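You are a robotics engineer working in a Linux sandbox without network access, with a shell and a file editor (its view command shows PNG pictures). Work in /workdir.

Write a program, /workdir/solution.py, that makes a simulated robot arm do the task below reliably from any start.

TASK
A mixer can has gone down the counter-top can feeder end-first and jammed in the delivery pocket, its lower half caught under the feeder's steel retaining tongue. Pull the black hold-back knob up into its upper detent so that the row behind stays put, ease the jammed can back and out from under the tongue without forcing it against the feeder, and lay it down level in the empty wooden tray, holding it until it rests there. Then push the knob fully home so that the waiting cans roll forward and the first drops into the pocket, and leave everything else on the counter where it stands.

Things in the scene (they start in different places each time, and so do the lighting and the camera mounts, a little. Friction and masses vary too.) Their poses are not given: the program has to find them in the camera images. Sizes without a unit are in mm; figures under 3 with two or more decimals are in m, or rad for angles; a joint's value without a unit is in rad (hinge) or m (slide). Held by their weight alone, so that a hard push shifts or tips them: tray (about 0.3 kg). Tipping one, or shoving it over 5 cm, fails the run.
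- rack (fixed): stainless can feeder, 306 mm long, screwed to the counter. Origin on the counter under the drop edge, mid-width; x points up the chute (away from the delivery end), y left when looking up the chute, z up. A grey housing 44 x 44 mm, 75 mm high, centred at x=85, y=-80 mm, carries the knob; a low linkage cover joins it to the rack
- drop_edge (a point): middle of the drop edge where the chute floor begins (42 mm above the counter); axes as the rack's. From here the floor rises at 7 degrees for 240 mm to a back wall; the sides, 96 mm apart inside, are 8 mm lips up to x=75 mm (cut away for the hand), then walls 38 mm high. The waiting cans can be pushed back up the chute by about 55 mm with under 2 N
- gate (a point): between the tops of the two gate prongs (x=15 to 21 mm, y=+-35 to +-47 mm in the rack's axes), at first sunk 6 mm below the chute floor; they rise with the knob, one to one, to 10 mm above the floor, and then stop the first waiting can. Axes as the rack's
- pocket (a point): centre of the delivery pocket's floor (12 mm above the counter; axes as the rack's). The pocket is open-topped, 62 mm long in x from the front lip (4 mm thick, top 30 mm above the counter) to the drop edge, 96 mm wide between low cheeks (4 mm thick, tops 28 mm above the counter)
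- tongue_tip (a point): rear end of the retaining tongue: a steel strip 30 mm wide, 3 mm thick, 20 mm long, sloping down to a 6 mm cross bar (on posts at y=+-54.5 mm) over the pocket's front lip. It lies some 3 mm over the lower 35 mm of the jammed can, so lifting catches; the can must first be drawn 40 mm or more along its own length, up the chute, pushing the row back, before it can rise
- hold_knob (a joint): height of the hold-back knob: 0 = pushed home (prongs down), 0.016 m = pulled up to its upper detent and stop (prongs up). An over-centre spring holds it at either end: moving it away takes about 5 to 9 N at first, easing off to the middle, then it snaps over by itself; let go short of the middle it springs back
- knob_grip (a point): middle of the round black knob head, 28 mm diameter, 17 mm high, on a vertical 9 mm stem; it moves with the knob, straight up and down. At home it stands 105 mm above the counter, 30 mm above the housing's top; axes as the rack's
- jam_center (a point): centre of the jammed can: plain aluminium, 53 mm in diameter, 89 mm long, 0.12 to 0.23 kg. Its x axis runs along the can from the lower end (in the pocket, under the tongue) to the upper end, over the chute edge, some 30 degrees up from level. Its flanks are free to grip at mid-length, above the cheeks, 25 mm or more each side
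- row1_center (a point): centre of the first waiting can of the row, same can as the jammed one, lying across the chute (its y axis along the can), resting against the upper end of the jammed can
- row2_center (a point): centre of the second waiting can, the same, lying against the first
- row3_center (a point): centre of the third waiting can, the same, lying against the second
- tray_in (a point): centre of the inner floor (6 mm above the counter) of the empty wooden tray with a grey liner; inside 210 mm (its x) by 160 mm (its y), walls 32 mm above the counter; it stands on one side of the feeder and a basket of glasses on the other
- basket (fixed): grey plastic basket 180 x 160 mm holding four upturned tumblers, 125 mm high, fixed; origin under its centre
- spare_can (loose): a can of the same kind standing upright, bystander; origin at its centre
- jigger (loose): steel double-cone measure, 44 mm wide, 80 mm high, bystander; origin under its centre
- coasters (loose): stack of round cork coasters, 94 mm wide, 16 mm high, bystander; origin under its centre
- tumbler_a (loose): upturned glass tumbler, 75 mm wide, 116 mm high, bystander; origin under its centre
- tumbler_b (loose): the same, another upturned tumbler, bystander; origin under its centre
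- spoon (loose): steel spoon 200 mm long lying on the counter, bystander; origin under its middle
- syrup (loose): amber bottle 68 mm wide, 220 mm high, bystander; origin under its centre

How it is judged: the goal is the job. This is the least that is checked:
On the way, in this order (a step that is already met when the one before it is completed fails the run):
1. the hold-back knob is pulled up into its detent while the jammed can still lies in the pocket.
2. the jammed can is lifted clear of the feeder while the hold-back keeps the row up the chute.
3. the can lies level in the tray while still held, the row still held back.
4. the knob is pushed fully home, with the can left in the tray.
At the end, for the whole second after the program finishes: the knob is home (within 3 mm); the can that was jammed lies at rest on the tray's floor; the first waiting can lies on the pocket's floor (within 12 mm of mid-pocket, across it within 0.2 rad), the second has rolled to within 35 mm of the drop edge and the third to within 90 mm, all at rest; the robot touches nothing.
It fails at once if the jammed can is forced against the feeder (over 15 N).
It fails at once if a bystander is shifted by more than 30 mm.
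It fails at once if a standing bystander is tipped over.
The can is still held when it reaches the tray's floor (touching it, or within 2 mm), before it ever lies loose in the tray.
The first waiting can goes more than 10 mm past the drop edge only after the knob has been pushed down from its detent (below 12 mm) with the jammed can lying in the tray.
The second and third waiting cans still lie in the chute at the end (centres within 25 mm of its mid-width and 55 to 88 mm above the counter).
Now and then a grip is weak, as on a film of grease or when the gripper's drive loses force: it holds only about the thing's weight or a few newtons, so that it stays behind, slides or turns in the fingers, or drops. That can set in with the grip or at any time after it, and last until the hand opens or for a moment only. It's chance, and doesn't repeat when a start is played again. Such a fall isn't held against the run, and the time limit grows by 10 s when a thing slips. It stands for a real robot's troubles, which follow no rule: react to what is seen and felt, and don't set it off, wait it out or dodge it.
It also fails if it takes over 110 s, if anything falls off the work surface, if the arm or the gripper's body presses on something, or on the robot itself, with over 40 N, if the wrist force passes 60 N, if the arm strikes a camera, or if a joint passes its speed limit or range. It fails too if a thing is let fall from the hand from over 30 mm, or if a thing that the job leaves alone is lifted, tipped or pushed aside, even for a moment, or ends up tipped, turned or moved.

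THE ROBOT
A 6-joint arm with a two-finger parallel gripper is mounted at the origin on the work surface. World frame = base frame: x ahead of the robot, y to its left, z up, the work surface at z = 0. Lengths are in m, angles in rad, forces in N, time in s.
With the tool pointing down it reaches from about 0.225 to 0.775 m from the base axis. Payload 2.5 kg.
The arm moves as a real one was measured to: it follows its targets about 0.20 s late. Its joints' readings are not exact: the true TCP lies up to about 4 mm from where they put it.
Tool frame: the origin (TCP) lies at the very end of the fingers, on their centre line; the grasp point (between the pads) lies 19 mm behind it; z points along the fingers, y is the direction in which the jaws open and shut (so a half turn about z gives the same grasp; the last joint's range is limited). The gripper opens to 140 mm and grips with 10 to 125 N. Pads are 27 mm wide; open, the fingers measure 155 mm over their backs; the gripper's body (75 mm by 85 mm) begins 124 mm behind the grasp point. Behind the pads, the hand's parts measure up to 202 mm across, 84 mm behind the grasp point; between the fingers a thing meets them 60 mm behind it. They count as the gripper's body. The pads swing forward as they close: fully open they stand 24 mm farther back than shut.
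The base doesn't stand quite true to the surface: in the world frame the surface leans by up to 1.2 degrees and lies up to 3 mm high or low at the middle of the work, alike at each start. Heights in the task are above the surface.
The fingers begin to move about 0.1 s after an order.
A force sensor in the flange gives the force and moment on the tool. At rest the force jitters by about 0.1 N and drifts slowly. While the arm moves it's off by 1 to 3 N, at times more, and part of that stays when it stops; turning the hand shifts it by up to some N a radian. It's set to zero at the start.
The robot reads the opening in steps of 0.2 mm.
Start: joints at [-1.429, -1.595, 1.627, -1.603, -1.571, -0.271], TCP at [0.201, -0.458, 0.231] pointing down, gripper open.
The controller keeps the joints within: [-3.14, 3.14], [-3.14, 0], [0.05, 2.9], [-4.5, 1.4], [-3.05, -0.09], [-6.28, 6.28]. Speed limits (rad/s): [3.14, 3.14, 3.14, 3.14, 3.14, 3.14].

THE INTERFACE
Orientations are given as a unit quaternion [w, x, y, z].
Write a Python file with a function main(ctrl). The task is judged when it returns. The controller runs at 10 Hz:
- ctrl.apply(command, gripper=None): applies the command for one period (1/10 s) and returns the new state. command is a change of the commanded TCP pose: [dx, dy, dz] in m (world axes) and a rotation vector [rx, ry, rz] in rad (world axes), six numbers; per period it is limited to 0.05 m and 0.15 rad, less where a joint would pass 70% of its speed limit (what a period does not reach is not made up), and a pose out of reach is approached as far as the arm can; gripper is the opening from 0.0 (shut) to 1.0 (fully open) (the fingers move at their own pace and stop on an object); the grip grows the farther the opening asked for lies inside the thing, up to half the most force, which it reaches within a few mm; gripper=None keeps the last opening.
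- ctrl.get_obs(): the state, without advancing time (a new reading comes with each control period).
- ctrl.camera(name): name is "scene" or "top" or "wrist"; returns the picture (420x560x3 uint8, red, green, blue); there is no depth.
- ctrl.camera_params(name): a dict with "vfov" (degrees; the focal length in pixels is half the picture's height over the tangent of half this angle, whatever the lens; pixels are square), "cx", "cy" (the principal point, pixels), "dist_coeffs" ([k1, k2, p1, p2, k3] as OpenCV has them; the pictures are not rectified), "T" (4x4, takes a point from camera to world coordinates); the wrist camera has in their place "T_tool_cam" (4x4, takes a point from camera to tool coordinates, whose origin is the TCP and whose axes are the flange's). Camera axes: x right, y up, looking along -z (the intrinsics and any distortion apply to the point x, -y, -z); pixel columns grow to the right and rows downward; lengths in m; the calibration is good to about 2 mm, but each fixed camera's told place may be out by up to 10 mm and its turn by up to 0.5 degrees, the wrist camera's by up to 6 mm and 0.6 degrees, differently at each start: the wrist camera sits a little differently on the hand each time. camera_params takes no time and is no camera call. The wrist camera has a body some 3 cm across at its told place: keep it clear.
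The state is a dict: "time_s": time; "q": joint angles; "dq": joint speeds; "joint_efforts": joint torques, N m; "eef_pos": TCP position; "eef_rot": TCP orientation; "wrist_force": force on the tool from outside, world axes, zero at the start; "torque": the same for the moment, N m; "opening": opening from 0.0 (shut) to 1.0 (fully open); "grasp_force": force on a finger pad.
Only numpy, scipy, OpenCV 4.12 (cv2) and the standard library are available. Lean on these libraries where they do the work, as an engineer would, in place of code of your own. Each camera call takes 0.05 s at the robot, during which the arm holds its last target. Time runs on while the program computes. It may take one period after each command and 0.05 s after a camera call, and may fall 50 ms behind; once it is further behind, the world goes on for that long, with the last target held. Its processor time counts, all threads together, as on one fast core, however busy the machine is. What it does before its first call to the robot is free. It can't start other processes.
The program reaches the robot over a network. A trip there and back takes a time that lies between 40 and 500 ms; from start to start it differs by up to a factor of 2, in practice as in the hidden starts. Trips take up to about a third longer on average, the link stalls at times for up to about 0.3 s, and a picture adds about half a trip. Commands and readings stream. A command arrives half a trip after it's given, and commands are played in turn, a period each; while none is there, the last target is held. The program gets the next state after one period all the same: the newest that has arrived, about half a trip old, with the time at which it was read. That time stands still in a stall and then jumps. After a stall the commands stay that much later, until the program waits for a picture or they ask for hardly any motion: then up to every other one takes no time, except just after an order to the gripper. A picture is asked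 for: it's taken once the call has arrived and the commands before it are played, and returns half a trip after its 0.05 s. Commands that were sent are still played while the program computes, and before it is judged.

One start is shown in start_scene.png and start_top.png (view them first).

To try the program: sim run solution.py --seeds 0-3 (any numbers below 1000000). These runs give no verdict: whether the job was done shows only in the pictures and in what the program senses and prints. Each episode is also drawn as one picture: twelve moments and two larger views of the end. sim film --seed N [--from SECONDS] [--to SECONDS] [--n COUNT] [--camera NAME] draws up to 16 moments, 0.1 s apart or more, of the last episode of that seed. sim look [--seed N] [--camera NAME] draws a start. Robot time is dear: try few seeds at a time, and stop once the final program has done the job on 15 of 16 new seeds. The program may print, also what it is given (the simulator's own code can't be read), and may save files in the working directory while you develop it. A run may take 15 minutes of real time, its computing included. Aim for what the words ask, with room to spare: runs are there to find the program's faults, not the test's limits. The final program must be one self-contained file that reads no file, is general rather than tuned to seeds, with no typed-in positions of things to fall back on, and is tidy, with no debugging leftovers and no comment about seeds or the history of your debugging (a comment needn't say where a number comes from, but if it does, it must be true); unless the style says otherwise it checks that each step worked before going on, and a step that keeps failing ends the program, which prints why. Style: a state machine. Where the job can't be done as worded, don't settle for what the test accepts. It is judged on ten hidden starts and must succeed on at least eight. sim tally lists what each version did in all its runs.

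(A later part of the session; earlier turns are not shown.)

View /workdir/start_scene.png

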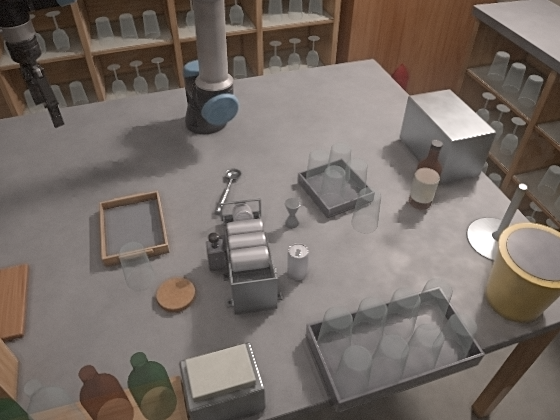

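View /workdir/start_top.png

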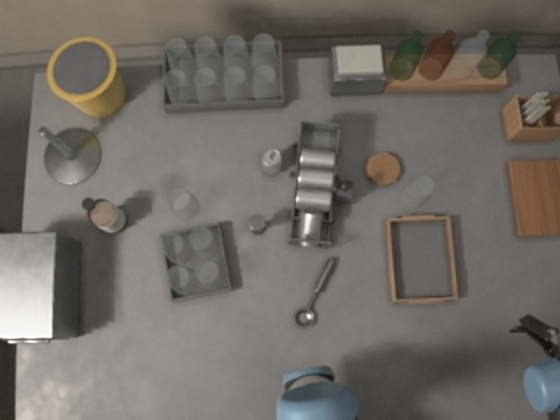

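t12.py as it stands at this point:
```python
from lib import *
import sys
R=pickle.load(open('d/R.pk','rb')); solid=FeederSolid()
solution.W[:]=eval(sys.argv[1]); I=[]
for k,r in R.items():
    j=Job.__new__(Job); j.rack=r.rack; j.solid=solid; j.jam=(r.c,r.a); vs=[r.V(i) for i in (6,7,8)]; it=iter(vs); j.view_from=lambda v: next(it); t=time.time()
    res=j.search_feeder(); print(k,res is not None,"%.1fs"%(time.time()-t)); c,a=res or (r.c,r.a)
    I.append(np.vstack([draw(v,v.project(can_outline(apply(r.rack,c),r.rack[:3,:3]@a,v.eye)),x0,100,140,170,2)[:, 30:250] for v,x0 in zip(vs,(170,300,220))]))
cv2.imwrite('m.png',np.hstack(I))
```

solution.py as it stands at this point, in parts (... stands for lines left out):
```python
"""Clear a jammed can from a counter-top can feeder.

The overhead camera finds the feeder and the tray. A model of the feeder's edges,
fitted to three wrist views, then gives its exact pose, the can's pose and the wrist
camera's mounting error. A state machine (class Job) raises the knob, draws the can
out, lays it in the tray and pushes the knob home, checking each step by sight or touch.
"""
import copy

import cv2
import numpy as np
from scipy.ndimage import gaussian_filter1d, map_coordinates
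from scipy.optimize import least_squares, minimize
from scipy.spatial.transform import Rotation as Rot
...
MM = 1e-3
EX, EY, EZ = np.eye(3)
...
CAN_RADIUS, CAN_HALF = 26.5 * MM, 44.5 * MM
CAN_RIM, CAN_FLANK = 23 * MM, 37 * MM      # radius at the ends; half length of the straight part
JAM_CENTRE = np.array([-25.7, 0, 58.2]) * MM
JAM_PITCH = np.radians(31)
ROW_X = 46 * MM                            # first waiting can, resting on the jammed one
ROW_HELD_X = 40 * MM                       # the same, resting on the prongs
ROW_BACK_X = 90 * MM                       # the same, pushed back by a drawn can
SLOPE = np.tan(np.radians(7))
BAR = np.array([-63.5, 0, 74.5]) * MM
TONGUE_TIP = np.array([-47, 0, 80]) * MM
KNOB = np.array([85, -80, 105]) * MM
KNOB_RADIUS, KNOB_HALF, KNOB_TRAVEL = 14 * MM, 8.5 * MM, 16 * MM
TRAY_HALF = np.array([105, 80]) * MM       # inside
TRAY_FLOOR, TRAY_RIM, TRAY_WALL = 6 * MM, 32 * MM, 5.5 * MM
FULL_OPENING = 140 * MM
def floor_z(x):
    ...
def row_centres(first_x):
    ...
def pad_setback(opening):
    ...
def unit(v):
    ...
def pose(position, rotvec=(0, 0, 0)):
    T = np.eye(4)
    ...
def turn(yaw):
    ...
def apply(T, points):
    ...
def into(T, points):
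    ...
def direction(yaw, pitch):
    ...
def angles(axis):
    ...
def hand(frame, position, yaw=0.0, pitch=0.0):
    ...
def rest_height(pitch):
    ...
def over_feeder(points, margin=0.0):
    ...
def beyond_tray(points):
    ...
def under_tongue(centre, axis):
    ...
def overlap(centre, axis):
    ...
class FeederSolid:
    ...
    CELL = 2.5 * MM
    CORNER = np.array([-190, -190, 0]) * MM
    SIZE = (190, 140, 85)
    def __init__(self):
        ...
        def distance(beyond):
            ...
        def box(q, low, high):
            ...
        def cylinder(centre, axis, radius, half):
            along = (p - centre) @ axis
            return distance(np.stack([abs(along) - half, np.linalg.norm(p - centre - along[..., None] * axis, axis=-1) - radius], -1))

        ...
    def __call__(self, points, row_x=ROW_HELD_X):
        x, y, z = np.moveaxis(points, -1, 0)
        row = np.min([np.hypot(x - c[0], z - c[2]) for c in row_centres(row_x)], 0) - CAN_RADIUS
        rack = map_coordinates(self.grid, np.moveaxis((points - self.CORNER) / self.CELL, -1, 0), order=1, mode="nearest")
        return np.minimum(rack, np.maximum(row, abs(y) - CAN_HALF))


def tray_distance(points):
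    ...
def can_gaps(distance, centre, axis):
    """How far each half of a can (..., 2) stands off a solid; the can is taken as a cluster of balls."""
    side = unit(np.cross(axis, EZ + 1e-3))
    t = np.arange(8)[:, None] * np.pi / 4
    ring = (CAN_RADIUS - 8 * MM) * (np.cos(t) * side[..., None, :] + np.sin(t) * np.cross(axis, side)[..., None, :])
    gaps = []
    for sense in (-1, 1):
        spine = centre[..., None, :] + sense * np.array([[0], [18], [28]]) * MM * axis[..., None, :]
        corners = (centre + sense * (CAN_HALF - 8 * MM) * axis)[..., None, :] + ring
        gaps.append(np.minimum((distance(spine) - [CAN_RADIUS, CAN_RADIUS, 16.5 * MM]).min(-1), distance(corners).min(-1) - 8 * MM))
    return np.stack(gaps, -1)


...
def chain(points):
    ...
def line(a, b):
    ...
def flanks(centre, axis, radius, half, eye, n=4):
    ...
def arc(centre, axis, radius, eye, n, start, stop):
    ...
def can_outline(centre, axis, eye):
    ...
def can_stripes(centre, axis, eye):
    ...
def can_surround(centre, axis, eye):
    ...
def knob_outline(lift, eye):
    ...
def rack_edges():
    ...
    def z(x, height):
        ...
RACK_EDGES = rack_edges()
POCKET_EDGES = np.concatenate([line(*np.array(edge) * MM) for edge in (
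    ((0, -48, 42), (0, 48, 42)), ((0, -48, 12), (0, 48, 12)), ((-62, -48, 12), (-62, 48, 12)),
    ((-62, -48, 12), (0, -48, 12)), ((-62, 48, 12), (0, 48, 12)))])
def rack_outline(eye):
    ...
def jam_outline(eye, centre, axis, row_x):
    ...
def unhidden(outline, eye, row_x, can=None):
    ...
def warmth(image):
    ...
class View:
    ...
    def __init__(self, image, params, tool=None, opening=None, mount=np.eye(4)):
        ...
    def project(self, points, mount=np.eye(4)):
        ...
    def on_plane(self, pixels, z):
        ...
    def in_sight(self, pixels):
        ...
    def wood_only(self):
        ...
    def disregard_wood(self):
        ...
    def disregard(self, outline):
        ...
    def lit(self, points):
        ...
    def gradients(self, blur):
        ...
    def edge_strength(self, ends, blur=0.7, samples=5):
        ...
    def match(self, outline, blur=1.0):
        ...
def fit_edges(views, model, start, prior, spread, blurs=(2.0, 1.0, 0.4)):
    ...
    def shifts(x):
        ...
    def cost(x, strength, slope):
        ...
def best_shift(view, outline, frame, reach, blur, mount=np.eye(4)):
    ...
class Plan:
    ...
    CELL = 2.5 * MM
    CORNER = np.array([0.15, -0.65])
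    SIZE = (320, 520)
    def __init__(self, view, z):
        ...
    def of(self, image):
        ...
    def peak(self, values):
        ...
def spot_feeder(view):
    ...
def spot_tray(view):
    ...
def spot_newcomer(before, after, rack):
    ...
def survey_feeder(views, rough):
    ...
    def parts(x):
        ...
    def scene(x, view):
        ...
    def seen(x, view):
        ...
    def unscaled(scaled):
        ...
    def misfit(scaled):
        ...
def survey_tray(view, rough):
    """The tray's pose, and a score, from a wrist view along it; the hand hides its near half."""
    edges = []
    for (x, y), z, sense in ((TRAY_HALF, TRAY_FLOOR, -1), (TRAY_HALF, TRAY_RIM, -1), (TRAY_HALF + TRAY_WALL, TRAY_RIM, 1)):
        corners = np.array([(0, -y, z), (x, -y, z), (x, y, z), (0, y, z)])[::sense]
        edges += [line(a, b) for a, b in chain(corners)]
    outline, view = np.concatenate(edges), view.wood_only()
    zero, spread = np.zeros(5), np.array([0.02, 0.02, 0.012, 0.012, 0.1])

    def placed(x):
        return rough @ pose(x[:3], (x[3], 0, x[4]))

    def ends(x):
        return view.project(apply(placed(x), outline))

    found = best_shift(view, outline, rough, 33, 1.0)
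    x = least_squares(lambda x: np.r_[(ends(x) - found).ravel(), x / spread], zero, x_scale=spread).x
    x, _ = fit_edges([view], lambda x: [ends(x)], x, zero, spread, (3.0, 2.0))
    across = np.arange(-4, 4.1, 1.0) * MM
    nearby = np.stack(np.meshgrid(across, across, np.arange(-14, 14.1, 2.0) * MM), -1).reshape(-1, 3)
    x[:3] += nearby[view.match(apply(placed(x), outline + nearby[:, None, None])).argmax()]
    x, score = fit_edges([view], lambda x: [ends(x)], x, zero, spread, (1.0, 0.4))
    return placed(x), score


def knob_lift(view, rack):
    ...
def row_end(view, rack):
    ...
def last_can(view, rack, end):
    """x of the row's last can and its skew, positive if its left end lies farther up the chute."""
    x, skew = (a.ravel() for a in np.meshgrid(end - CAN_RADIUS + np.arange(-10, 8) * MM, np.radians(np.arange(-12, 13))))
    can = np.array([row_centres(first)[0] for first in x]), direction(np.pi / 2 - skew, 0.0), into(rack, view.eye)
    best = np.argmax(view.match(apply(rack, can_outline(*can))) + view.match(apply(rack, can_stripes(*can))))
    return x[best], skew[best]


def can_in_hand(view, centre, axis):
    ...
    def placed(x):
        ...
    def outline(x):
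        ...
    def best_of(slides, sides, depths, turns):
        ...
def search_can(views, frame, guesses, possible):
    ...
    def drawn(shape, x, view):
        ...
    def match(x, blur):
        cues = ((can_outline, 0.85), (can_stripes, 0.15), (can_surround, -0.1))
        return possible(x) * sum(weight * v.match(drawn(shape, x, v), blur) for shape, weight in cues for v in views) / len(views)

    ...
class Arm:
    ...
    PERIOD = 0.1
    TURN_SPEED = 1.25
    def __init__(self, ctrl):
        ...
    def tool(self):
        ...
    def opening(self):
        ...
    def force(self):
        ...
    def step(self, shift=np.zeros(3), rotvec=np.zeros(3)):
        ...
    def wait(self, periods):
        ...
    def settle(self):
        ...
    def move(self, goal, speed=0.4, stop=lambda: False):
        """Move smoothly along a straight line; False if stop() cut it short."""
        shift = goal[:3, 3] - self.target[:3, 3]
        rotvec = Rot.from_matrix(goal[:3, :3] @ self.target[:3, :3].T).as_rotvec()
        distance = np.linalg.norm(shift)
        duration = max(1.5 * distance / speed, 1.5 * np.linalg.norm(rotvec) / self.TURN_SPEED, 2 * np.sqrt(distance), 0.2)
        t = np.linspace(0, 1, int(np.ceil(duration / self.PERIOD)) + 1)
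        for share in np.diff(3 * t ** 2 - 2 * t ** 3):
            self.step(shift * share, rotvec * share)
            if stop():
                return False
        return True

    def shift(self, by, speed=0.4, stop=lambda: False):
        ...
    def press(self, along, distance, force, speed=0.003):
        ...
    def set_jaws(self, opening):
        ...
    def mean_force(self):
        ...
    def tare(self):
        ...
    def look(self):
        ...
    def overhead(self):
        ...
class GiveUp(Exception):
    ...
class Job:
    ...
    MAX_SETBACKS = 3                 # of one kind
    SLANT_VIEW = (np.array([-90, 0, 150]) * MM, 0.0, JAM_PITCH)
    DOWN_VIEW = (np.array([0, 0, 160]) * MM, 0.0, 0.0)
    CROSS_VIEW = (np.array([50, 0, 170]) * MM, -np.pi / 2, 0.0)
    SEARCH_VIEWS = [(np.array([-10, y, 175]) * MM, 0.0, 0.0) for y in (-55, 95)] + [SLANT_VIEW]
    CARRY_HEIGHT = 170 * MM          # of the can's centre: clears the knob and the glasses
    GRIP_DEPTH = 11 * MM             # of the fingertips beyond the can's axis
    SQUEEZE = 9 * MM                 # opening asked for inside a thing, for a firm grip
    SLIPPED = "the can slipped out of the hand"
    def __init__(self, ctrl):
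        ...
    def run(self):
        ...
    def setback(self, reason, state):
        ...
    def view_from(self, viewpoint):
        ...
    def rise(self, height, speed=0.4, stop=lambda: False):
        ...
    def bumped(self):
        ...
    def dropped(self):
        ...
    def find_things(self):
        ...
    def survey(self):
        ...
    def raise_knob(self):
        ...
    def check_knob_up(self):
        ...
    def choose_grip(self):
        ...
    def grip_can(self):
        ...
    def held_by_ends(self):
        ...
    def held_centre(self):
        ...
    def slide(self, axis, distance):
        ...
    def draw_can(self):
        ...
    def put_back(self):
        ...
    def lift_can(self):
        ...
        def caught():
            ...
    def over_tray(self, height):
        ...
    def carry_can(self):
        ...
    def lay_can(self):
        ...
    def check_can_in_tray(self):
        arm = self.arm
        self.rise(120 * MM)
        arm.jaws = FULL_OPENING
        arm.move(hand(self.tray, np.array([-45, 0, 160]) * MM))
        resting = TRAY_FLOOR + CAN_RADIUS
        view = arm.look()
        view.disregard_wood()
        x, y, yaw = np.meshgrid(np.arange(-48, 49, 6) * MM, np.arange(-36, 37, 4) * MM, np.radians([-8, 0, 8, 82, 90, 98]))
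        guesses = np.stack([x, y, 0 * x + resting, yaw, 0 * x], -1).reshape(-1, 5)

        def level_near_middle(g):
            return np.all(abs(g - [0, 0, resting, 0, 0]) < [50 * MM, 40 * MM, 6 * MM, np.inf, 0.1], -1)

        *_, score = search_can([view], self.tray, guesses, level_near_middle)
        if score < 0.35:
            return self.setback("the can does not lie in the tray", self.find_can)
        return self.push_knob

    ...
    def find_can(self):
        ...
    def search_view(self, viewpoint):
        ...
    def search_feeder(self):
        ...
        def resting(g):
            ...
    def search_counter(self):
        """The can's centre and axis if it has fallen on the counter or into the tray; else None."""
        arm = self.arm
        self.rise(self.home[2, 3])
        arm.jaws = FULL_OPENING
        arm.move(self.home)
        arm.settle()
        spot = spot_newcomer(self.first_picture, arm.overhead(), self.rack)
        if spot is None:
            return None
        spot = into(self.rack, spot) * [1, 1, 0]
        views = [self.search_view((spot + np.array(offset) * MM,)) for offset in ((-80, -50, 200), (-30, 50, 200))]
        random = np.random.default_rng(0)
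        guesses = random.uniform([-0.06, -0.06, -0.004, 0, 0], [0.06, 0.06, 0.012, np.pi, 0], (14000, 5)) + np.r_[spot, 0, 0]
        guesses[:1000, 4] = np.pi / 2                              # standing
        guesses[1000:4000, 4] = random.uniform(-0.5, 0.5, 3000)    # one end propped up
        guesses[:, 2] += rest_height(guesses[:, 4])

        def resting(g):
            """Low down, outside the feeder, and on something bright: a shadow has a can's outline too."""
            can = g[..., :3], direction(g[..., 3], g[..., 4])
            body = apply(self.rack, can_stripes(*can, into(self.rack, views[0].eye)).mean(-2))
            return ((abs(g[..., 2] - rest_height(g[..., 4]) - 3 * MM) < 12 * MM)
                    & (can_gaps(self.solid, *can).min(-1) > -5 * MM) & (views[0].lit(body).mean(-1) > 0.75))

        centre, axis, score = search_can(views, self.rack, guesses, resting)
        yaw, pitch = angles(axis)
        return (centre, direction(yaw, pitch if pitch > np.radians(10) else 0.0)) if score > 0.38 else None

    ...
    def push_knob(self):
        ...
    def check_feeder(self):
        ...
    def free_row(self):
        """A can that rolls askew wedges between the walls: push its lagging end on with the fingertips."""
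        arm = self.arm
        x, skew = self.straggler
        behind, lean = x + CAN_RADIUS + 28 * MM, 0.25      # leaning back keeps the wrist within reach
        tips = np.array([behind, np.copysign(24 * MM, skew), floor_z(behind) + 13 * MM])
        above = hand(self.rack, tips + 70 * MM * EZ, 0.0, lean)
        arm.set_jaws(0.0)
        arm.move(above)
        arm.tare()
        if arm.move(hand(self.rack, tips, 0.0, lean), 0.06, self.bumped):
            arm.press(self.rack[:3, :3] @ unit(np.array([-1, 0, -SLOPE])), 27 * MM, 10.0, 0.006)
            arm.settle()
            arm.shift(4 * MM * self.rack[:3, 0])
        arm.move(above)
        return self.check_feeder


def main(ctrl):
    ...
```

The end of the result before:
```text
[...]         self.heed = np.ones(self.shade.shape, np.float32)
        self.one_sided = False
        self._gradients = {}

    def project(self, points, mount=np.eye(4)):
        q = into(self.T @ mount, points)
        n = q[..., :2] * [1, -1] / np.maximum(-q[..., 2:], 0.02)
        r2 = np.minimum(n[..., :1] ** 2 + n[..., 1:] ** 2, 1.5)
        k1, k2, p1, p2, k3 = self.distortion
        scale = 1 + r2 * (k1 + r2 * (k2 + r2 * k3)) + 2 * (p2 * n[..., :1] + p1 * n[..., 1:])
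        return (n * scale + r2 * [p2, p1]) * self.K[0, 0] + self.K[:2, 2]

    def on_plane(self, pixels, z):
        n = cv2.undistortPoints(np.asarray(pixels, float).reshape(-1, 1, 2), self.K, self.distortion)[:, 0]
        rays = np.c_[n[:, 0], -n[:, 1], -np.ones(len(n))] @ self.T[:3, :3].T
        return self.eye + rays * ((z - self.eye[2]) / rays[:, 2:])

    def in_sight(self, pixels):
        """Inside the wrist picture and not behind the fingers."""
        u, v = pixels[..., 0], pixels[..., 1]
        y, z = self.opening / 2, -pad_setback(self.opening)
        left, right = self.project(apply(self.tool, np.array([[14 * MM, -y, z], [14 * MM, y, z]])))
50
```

```bash
cd /workdir; python3 - <<'E'
s=open('solution.py').read()
def rep(a,b):
    global s
    assert s.count(a)==1,a
    s=s.replace(a,b)
rep('''            return distance(np.stack([abs(along) - half, np.linalg.norm(p - centre - along[..., None] * axis, axis=-1) - radius], -1))
''','''            out = np.linalg.norm(p - centre - along[..., None] * axis, axis=-1)
            return distance(np.stack([abs(along) - half, out - radius], -1))
''')
rep('''        rack = map_coordinates(self.grid, np.moveaxis((points - self.CORNER) / self.CELL, -1, 0), order=1, mode="nearest")
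''','''        cells = np.moveaxis((points - self.CORNER) / self.CELL, -1, 0)
        rack = map_coordinates(self.grid, cells, order=1, mode="nearest")
''')
rep('''.min(-1), distance(corners).min(-1) - 8 * MM))''','''.min(-1),
                               distance(corners).min(-1) - 8 * MM))''')
rep('''(TRAY_HALF, TRAY_RIM, -1), (TRAY_HALF + TRAY_WALL''','''(TRAY_HALF, TRAY_RIM, -1),
                             (TRAY_HALF + TRAY_WALL''')
rep('''    x, skew = (a.ravel() for a in np.meshgrid(end - CAN_RADIUS + np.arange(-10, 8) * MM, np.radians(np.arange(-12, 13))))
''','''    grid = np.meshgrid(end - CAN_RADIUS + np.arange(-10, 8) * MM, np.radians(np.arange(-12, 13)))
    x, skew = (a.ravel() for a in grid)
''')
rep('''        return possible(x) * sum(weight * v.match(drawn(shape, x, v), blur) for shape, weight in cues for v in views) / len(views)
''','''        total = sum(weight * v.match(drawn(shape, x, v), blur) for shape, weight in cues for v in views)
        return possible(x) * total / len(views)
''')
rep('''/ self.TURN_SPEED, 2 * np.sqrt''','''/ self.TURN_SPEED,
                       2 * np.sqrt''')
rep('''np.arange(-36, 37, 4) * MM, np.radians''','''np.arange(-36, 37, 4) * MM,
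                                np.radians''')
rep('''np.pi, 0], (14000, 5)) + np.r_[spot, 0, 0]
''','''np.pi, 0], (14000, 5))
        guesses[:, :3] += spot
''')
rep('''        x, skew = self.straggler
''','''        if arm.obs["time_s"] > 95:
            raise GiveUp("the row has stuck and there is no time left to free it")
        x, skew = self.straggler
''')
rep("then gives its exact pose","then gives its precise pose")
open('solution.py','w').write(s)
E
awk 'length>120' solution.py | wc -l; sim run solution.py --seeds 100-107 > o1.txt; grep -v -e " s  " -e printed o1.txt
```

```text
0
seed 100: ran (61.82 s, 1.75 s of it while the program computed)
  peaks (forces smoothed over 0.04 s; joint_speed as a share of its limit): {'wrist_N': 16.89, 'joint_speed': 0.5}
    done: the can lies in the tray, the knob is home and the row has moved up
seed 101: ran (64.89 s, 1.83 s of it while the program computed)
  peaks (forces smoothed over 0.04 s; joint_speed as a share of its limit): {'wrist_N': 13.87, 'joint_speed': 0.5}
    done: the can lies in the tray, the knob is home and the row has moved up
seed 102: ran (60.92 s, 1.54 s of it while the program computed)
  peaks (forces smoothed over 0.04 s; joint_speed as a share of its limit): {'wrist_N': 13.9, 'joint_speed': 0.45}
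    done: the can lies in the tray, the knob is home and the row has moved up
seed 103: ran (66.34 s, 1.66 s of it while the program computed)
  peaks (forces smoothed over 0.04 s; joint_speed as a share of its limit): {'wrist_N': 15.1, 'joint_speed': 0.46}
    done: the can lies in the tray, the knob is home and the row has moved up
seed 104: ran (63.83 s, 1.44 s of it while the program computed)
  peaks (forces smoothed over 0.04 s; joint_speed as a share of its limit): {'wrist_N': 14.69, 'joint_speed': 0.48}
    done: the can lies in the tray, the knob is home and the row has moved up
seed 105: ran (63.15 s, 1.69 s of it while the program computed)
  peaks (forces smoothed over 0.04 s; joint_speed as a share of its limit): {'wrist_N': 13.74, 'joint_speed': 0.5}
    done: the can lies in the tray, the knob is home and the row has moved up
seed 106: ran (66.13 s, 1.56 s of it while the program computed)
  peaks (forces smoothed over 0.04 s; joint_speed as a share of its limit): {'wrist_N': 18.43, 'joint_speed': 0.51}
    done: the can lies in the tray, the knob is home and the row has moved up
seed 107: ran (63.59 s, 1.61 s of it while the program computed)
  peaks (forces smoothed over 0.04 s; joint_speed as a share of its limit): {'wrist_N': 14.19, 'joint_speed': 0.49}
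    done: the can lies in the tray, the knob is home and the row has moved up
seed 100 drawn, picture: /workdir/pics/film_43_100.png
seed 101 drawn, picture: /workdir/pics/film_43_101.png
seed 102 drawn, picture: /workdir/pics/film_43_102.png
seed 103 drawn, picture: /workdir/pics/film_43_103.png
seed 104 drawn, picture: /workdir/pics/film_43_104.png
seed 105 drawn, picture: /workdir/pics/film_43_105.png
seed 106 drawn, picture: /workdir/pics/film_43_106.png
seed 107 drawn, picture: /workdir/pics/film_43_107.png
8 run
```

```bash
cd /workdir; sim run solution.py --seeds 108-115 > o2.txt; grep -v -e " s  " -e printed -e drawn o2.txt
python3 - <<'E'
import cv2,glob,numpy as np
for n,rg in (('m.png',range(100,108)),('m2.png',range(108,116))):
    I=[cv2.resize(cv2.imread(glob.glob(f'pics/film_*_{s}.png')[0])[675:],None,fx=.8,fy=.8,interpolation=cv2.INTER_AREA) for s in rg]
    cv2.imwrite(n,np.vstack([np.hstack(I[i:i+2]) for i in range(0,8,2)]))
E
```

View /workdir/m.png

View /workdir/m2.png

```text
seed 108: ran (60.91 s, 1.23 s of it while the program computed)
  peaks (forces smoothed over 0.04 s; joint_speed as a share of its limit): {'wrist_N': 16.02, 'joint_speed': 0.5}
    done: the can lies in the tray, the knob is home and the row has moved up
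seed 109: ran (63.95 s, 1.23 s of it while the program computed)
  peaks (forces smoothed over 0.04 s; joint_speed as a share of its limit): {'wrist_N': 19.13, 'joint_speed': 0.49}
    done: the can lies in the tray, the knob is home and the row has moved up
seed 110: ran (60.83 s, 1.22 s of it while the program computed)
  peaks (forces smoothed over 0.04 s; joint_speed as a share of its limit): {'wrist_N': 11.46, 'joint_speed': 0.49}
    done: the can lies in the tray, the knob is home and the row has moved up
seed 111: ran (62.33 s, 1.32 s of it while the program computed)
  peaks (forces smoothed over 0.04 s; joint_speed as a share of its limit): {'wrist_N': 16.71, 'joint_speed': 0.42}
    done: the can lies in the tray, the knob is home and the row has moved up
seed 112: ran (61.48 s, 1.13 s of it while the program computed)
  peaks (forces smoothed over 0.04 s; joint_speed as a share of its limit): {'wrist_N': 11.87, 'joint_speed': 0.49}
    done: the can lies in the tray, the knob is home and the row has moved up
seed 113: ran (62.01 s, 1.27 s of it while the program computed)
  peaks (forces smoothed over 0.04 s; joint_speed as a share of its limit): {'wrist_N': 13.6, 'joint_speed': 0.48}
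    done: the can lies in the tray, the knob is home and the row has moved up
seed 114: ran (62.31 s, 1.25 s of it while the program computed)
  peaks (forces smoothed over 0.04 s; joint_speed as a share of its limit): {'wrist_N': 11.12, 'joint_speed': 0.49}
    done: the can lies in the tray, the knob is home and the row has moved up
seed 115: ran (60.68 s, 1.39 s of it while the program computed)
  peaks (forces smoothed over 0.04 s; joint_speed as a share of its limit): {'wrist_N': 13.77, 'joint_speed': 0.48}
    done: the can lies in the tray, the knob is home and the row has moved up
8 run
```

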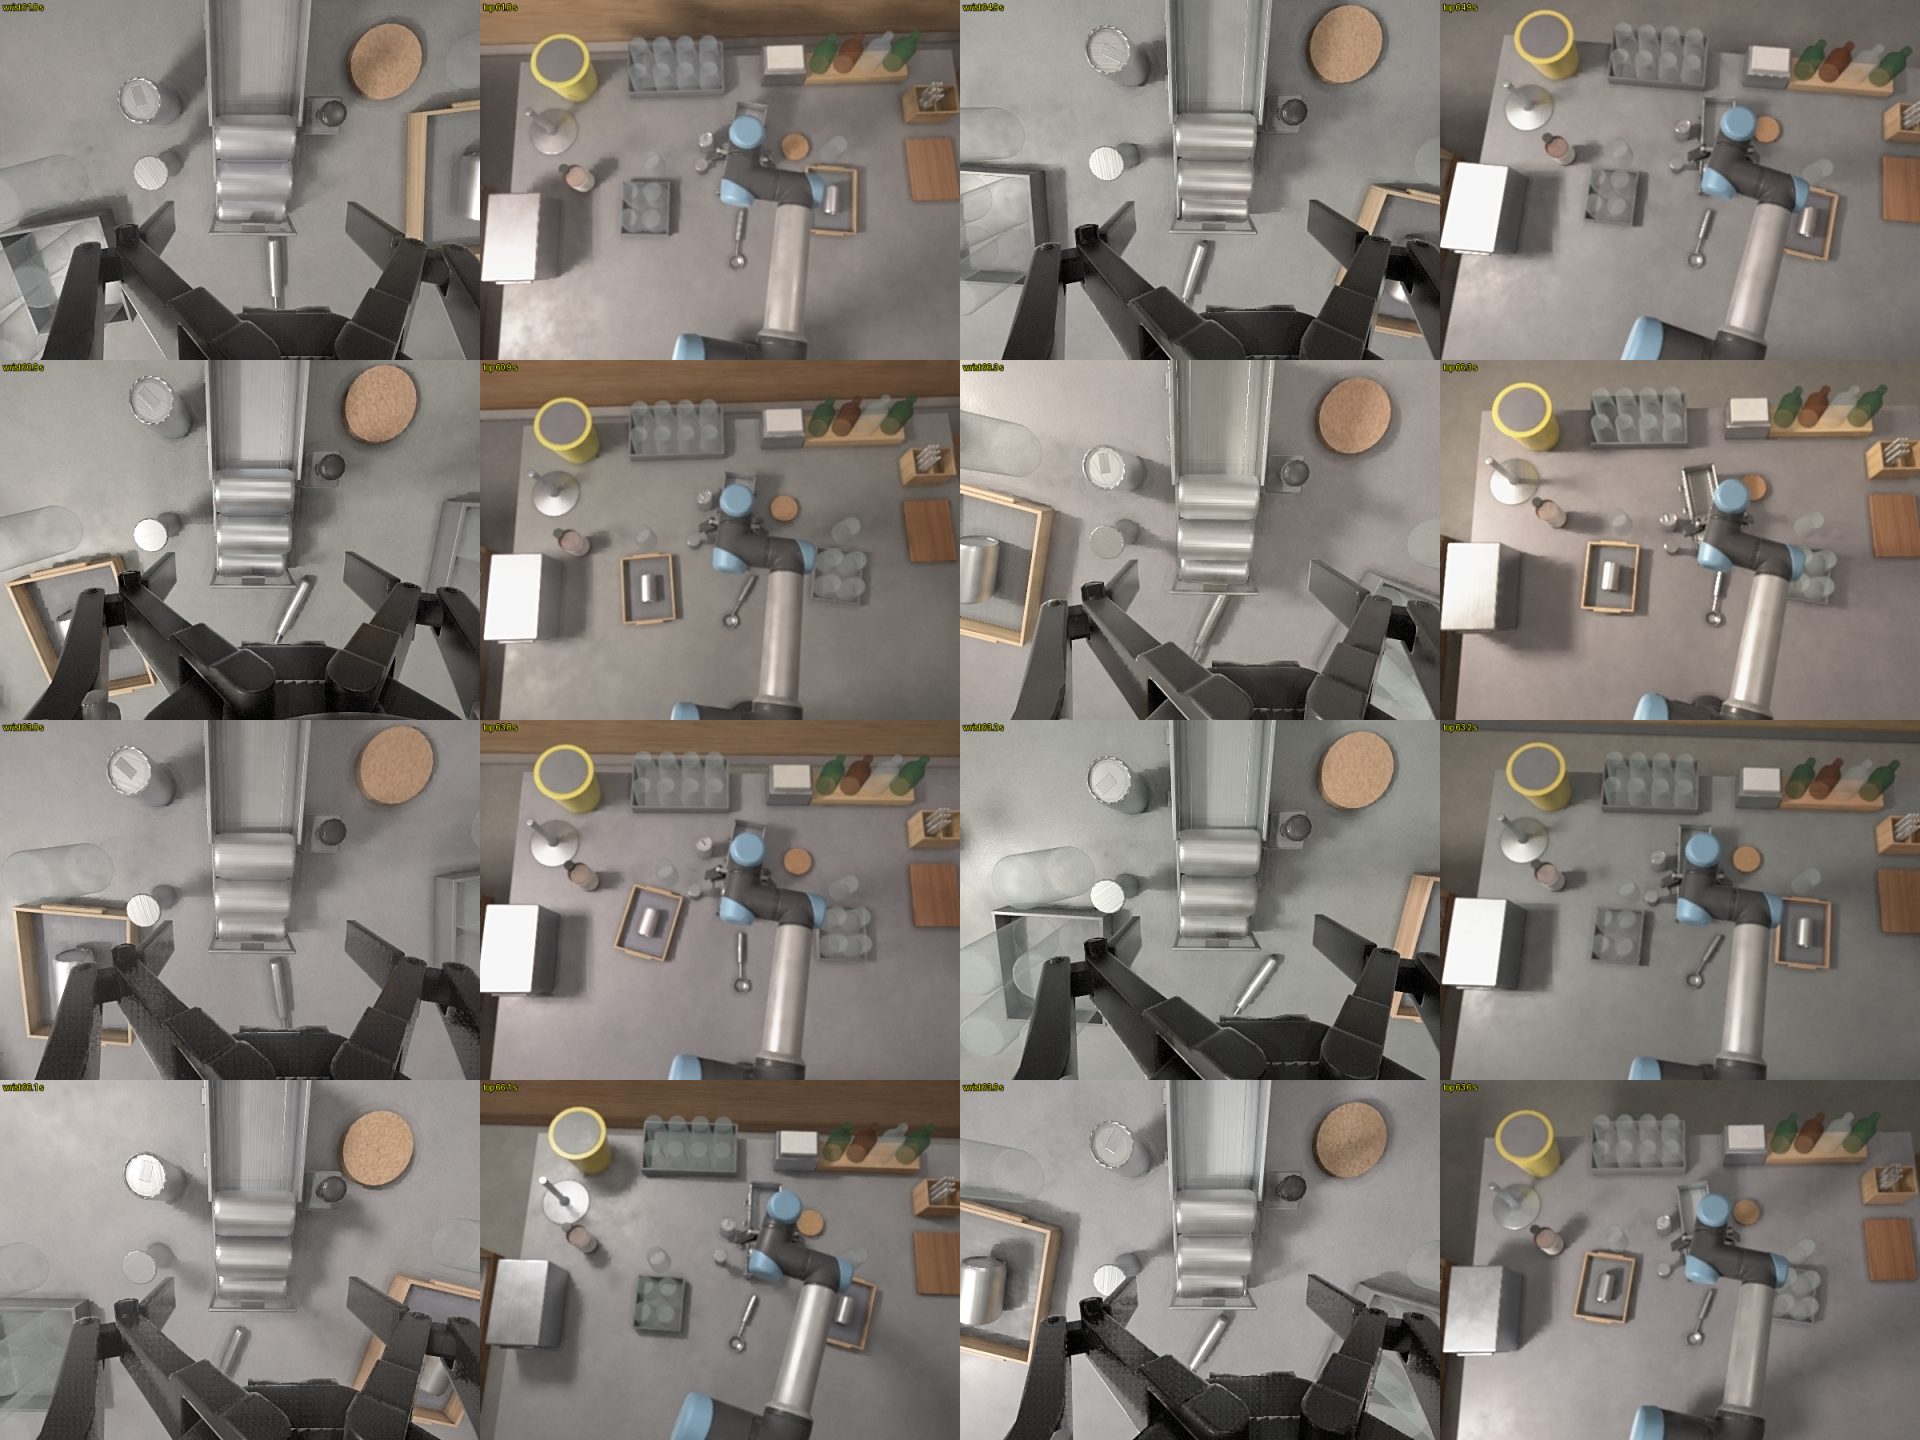

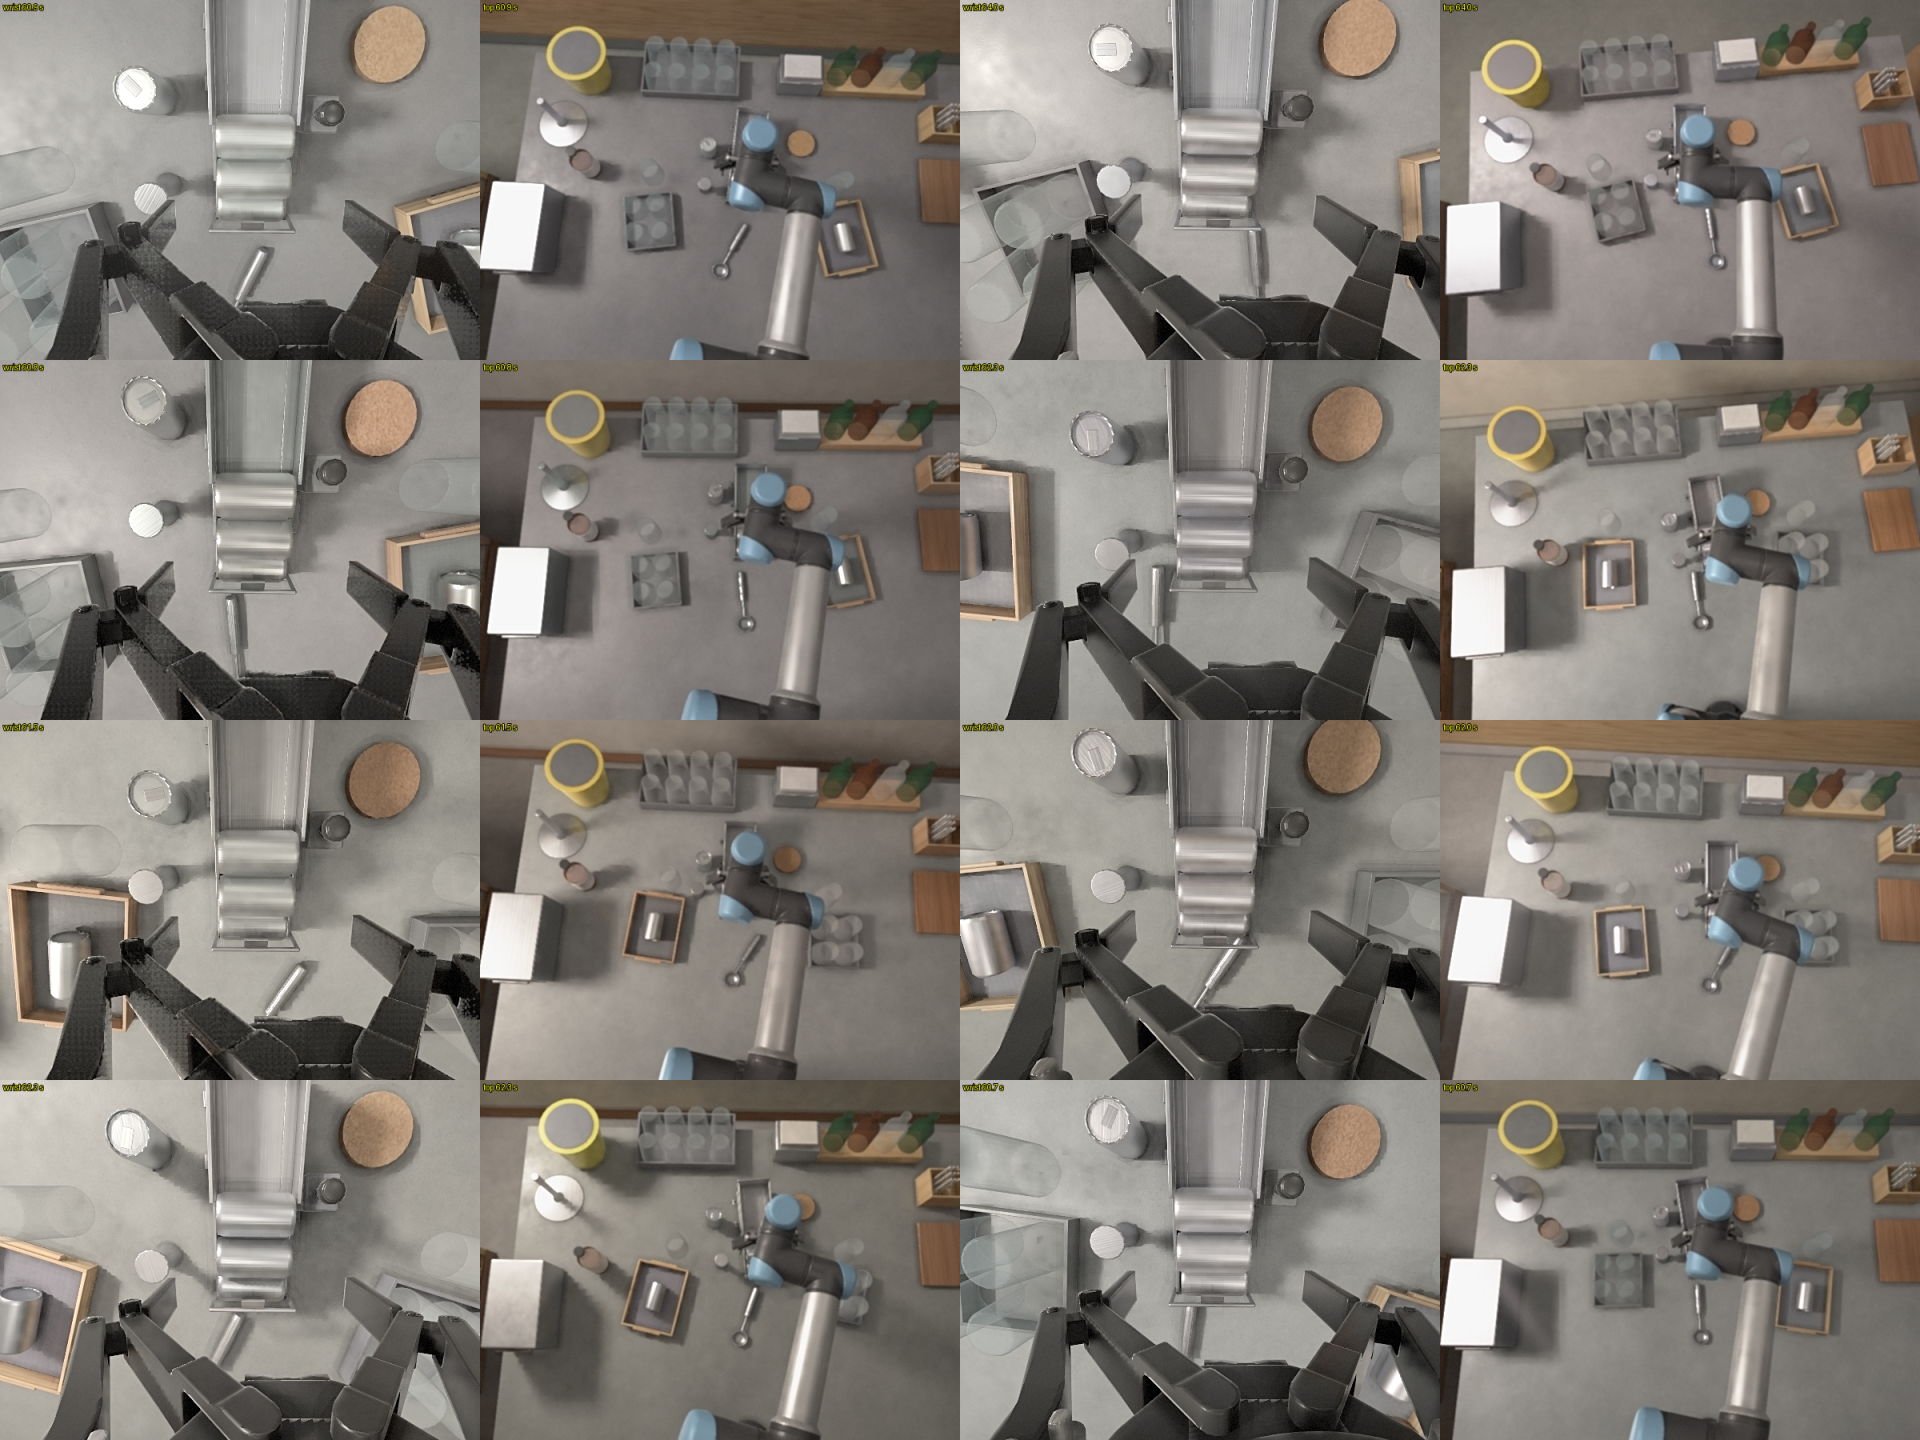

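```bash
cd /workdir; sed -i 's/solution.W\[:\]=eval(sys.argv\[1\]); //' t12.py t14.py; export OMP_NUM_THREADS=1; python3 t12.py; python3 t14.py; grep -n -i -e dbg -e seed -e "open(" solution.py; sim tally | tail -30; rm -f run*.py; grep -c "   the " o1.txt o2.txt
```

```text
4727 True 5.0s
8569 False 4.8s
0706 True 5.2s
0709 False 5.0s
2462 False 5.3s
7500 False 4.7s
9744 True 5.4s
3301 True 5.0s
0.053
0.053
0.089
0.089
0.053 True
0.053 True
0.053 False
empty
versions 1-14: 24 runs
version 15, run_c.py: 1 runs, on seeds 9; peak wrist force 7 N, highest fall 20 mm, largest shift of a thing to be left alone 0 mm
version 16, run_c.py: 1 runs, on seeds 10; peak wrist force 7 N, highest fall 33 mm, largest shift of a thing to be left alone 0 mm
version 17, run_c.py: 1 runs, on seeds 20; peak wrist force 7 N, highest fall 2 mm, largest shift of a thing to be left alone 0 mm
version 18, run_c.py: 1 runs, on seeds 21; peak wrist force 7 N, highest fall 31 mm, largest shift of a thing to be left alone 0 mm
version 19, run_c.py: 1 runs, on seeds 22; peak wrist force 8 N, highest fall 54 mm, largest shift of a thing to be left alone 35 mm
version 20, run_c.py: 1 runs, on seeds 23; peak wrist force 7 N, highest fall 105 mm, largest shift of a thing to be left alone 0 mm
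version 21, run_9.py: 1 runs, on seeds 9; peak wrist force 16 N, highest fall 22 mm, largest shift of a thing to be left alone 0 mm
version 22, run_11.py: 1 runs, on seeds 11; peak wrist force 17 N, highest fall 31 mm, largest shift of a thing to be left alone 0 mm
version 23, run_23.py: 1 runs, on seeds 23; peak wrist force 13 N, highest fall 106 mm, largest shift of a thing to be left alone 0 mm
version 24, run_24.py: 1 runs, on seeds 24; peak wrist force 15 N, highest fall 14 mm, largest shift of a thing to be left alone 0 mm
version 25, run_c.py: 1 runs, on seeds 25; peak wrist force 7 N, highest fall 0 mm, largest shift of a thing to be left alone 0 mm
version 26, solution.py as it stands: 16 runs, on seeds 100-115; peak wrist force 19 N, highest fall 16 mm, largest shift of a thing to be left alone 0 mm
o1.txt:0
o2.txt:0
```

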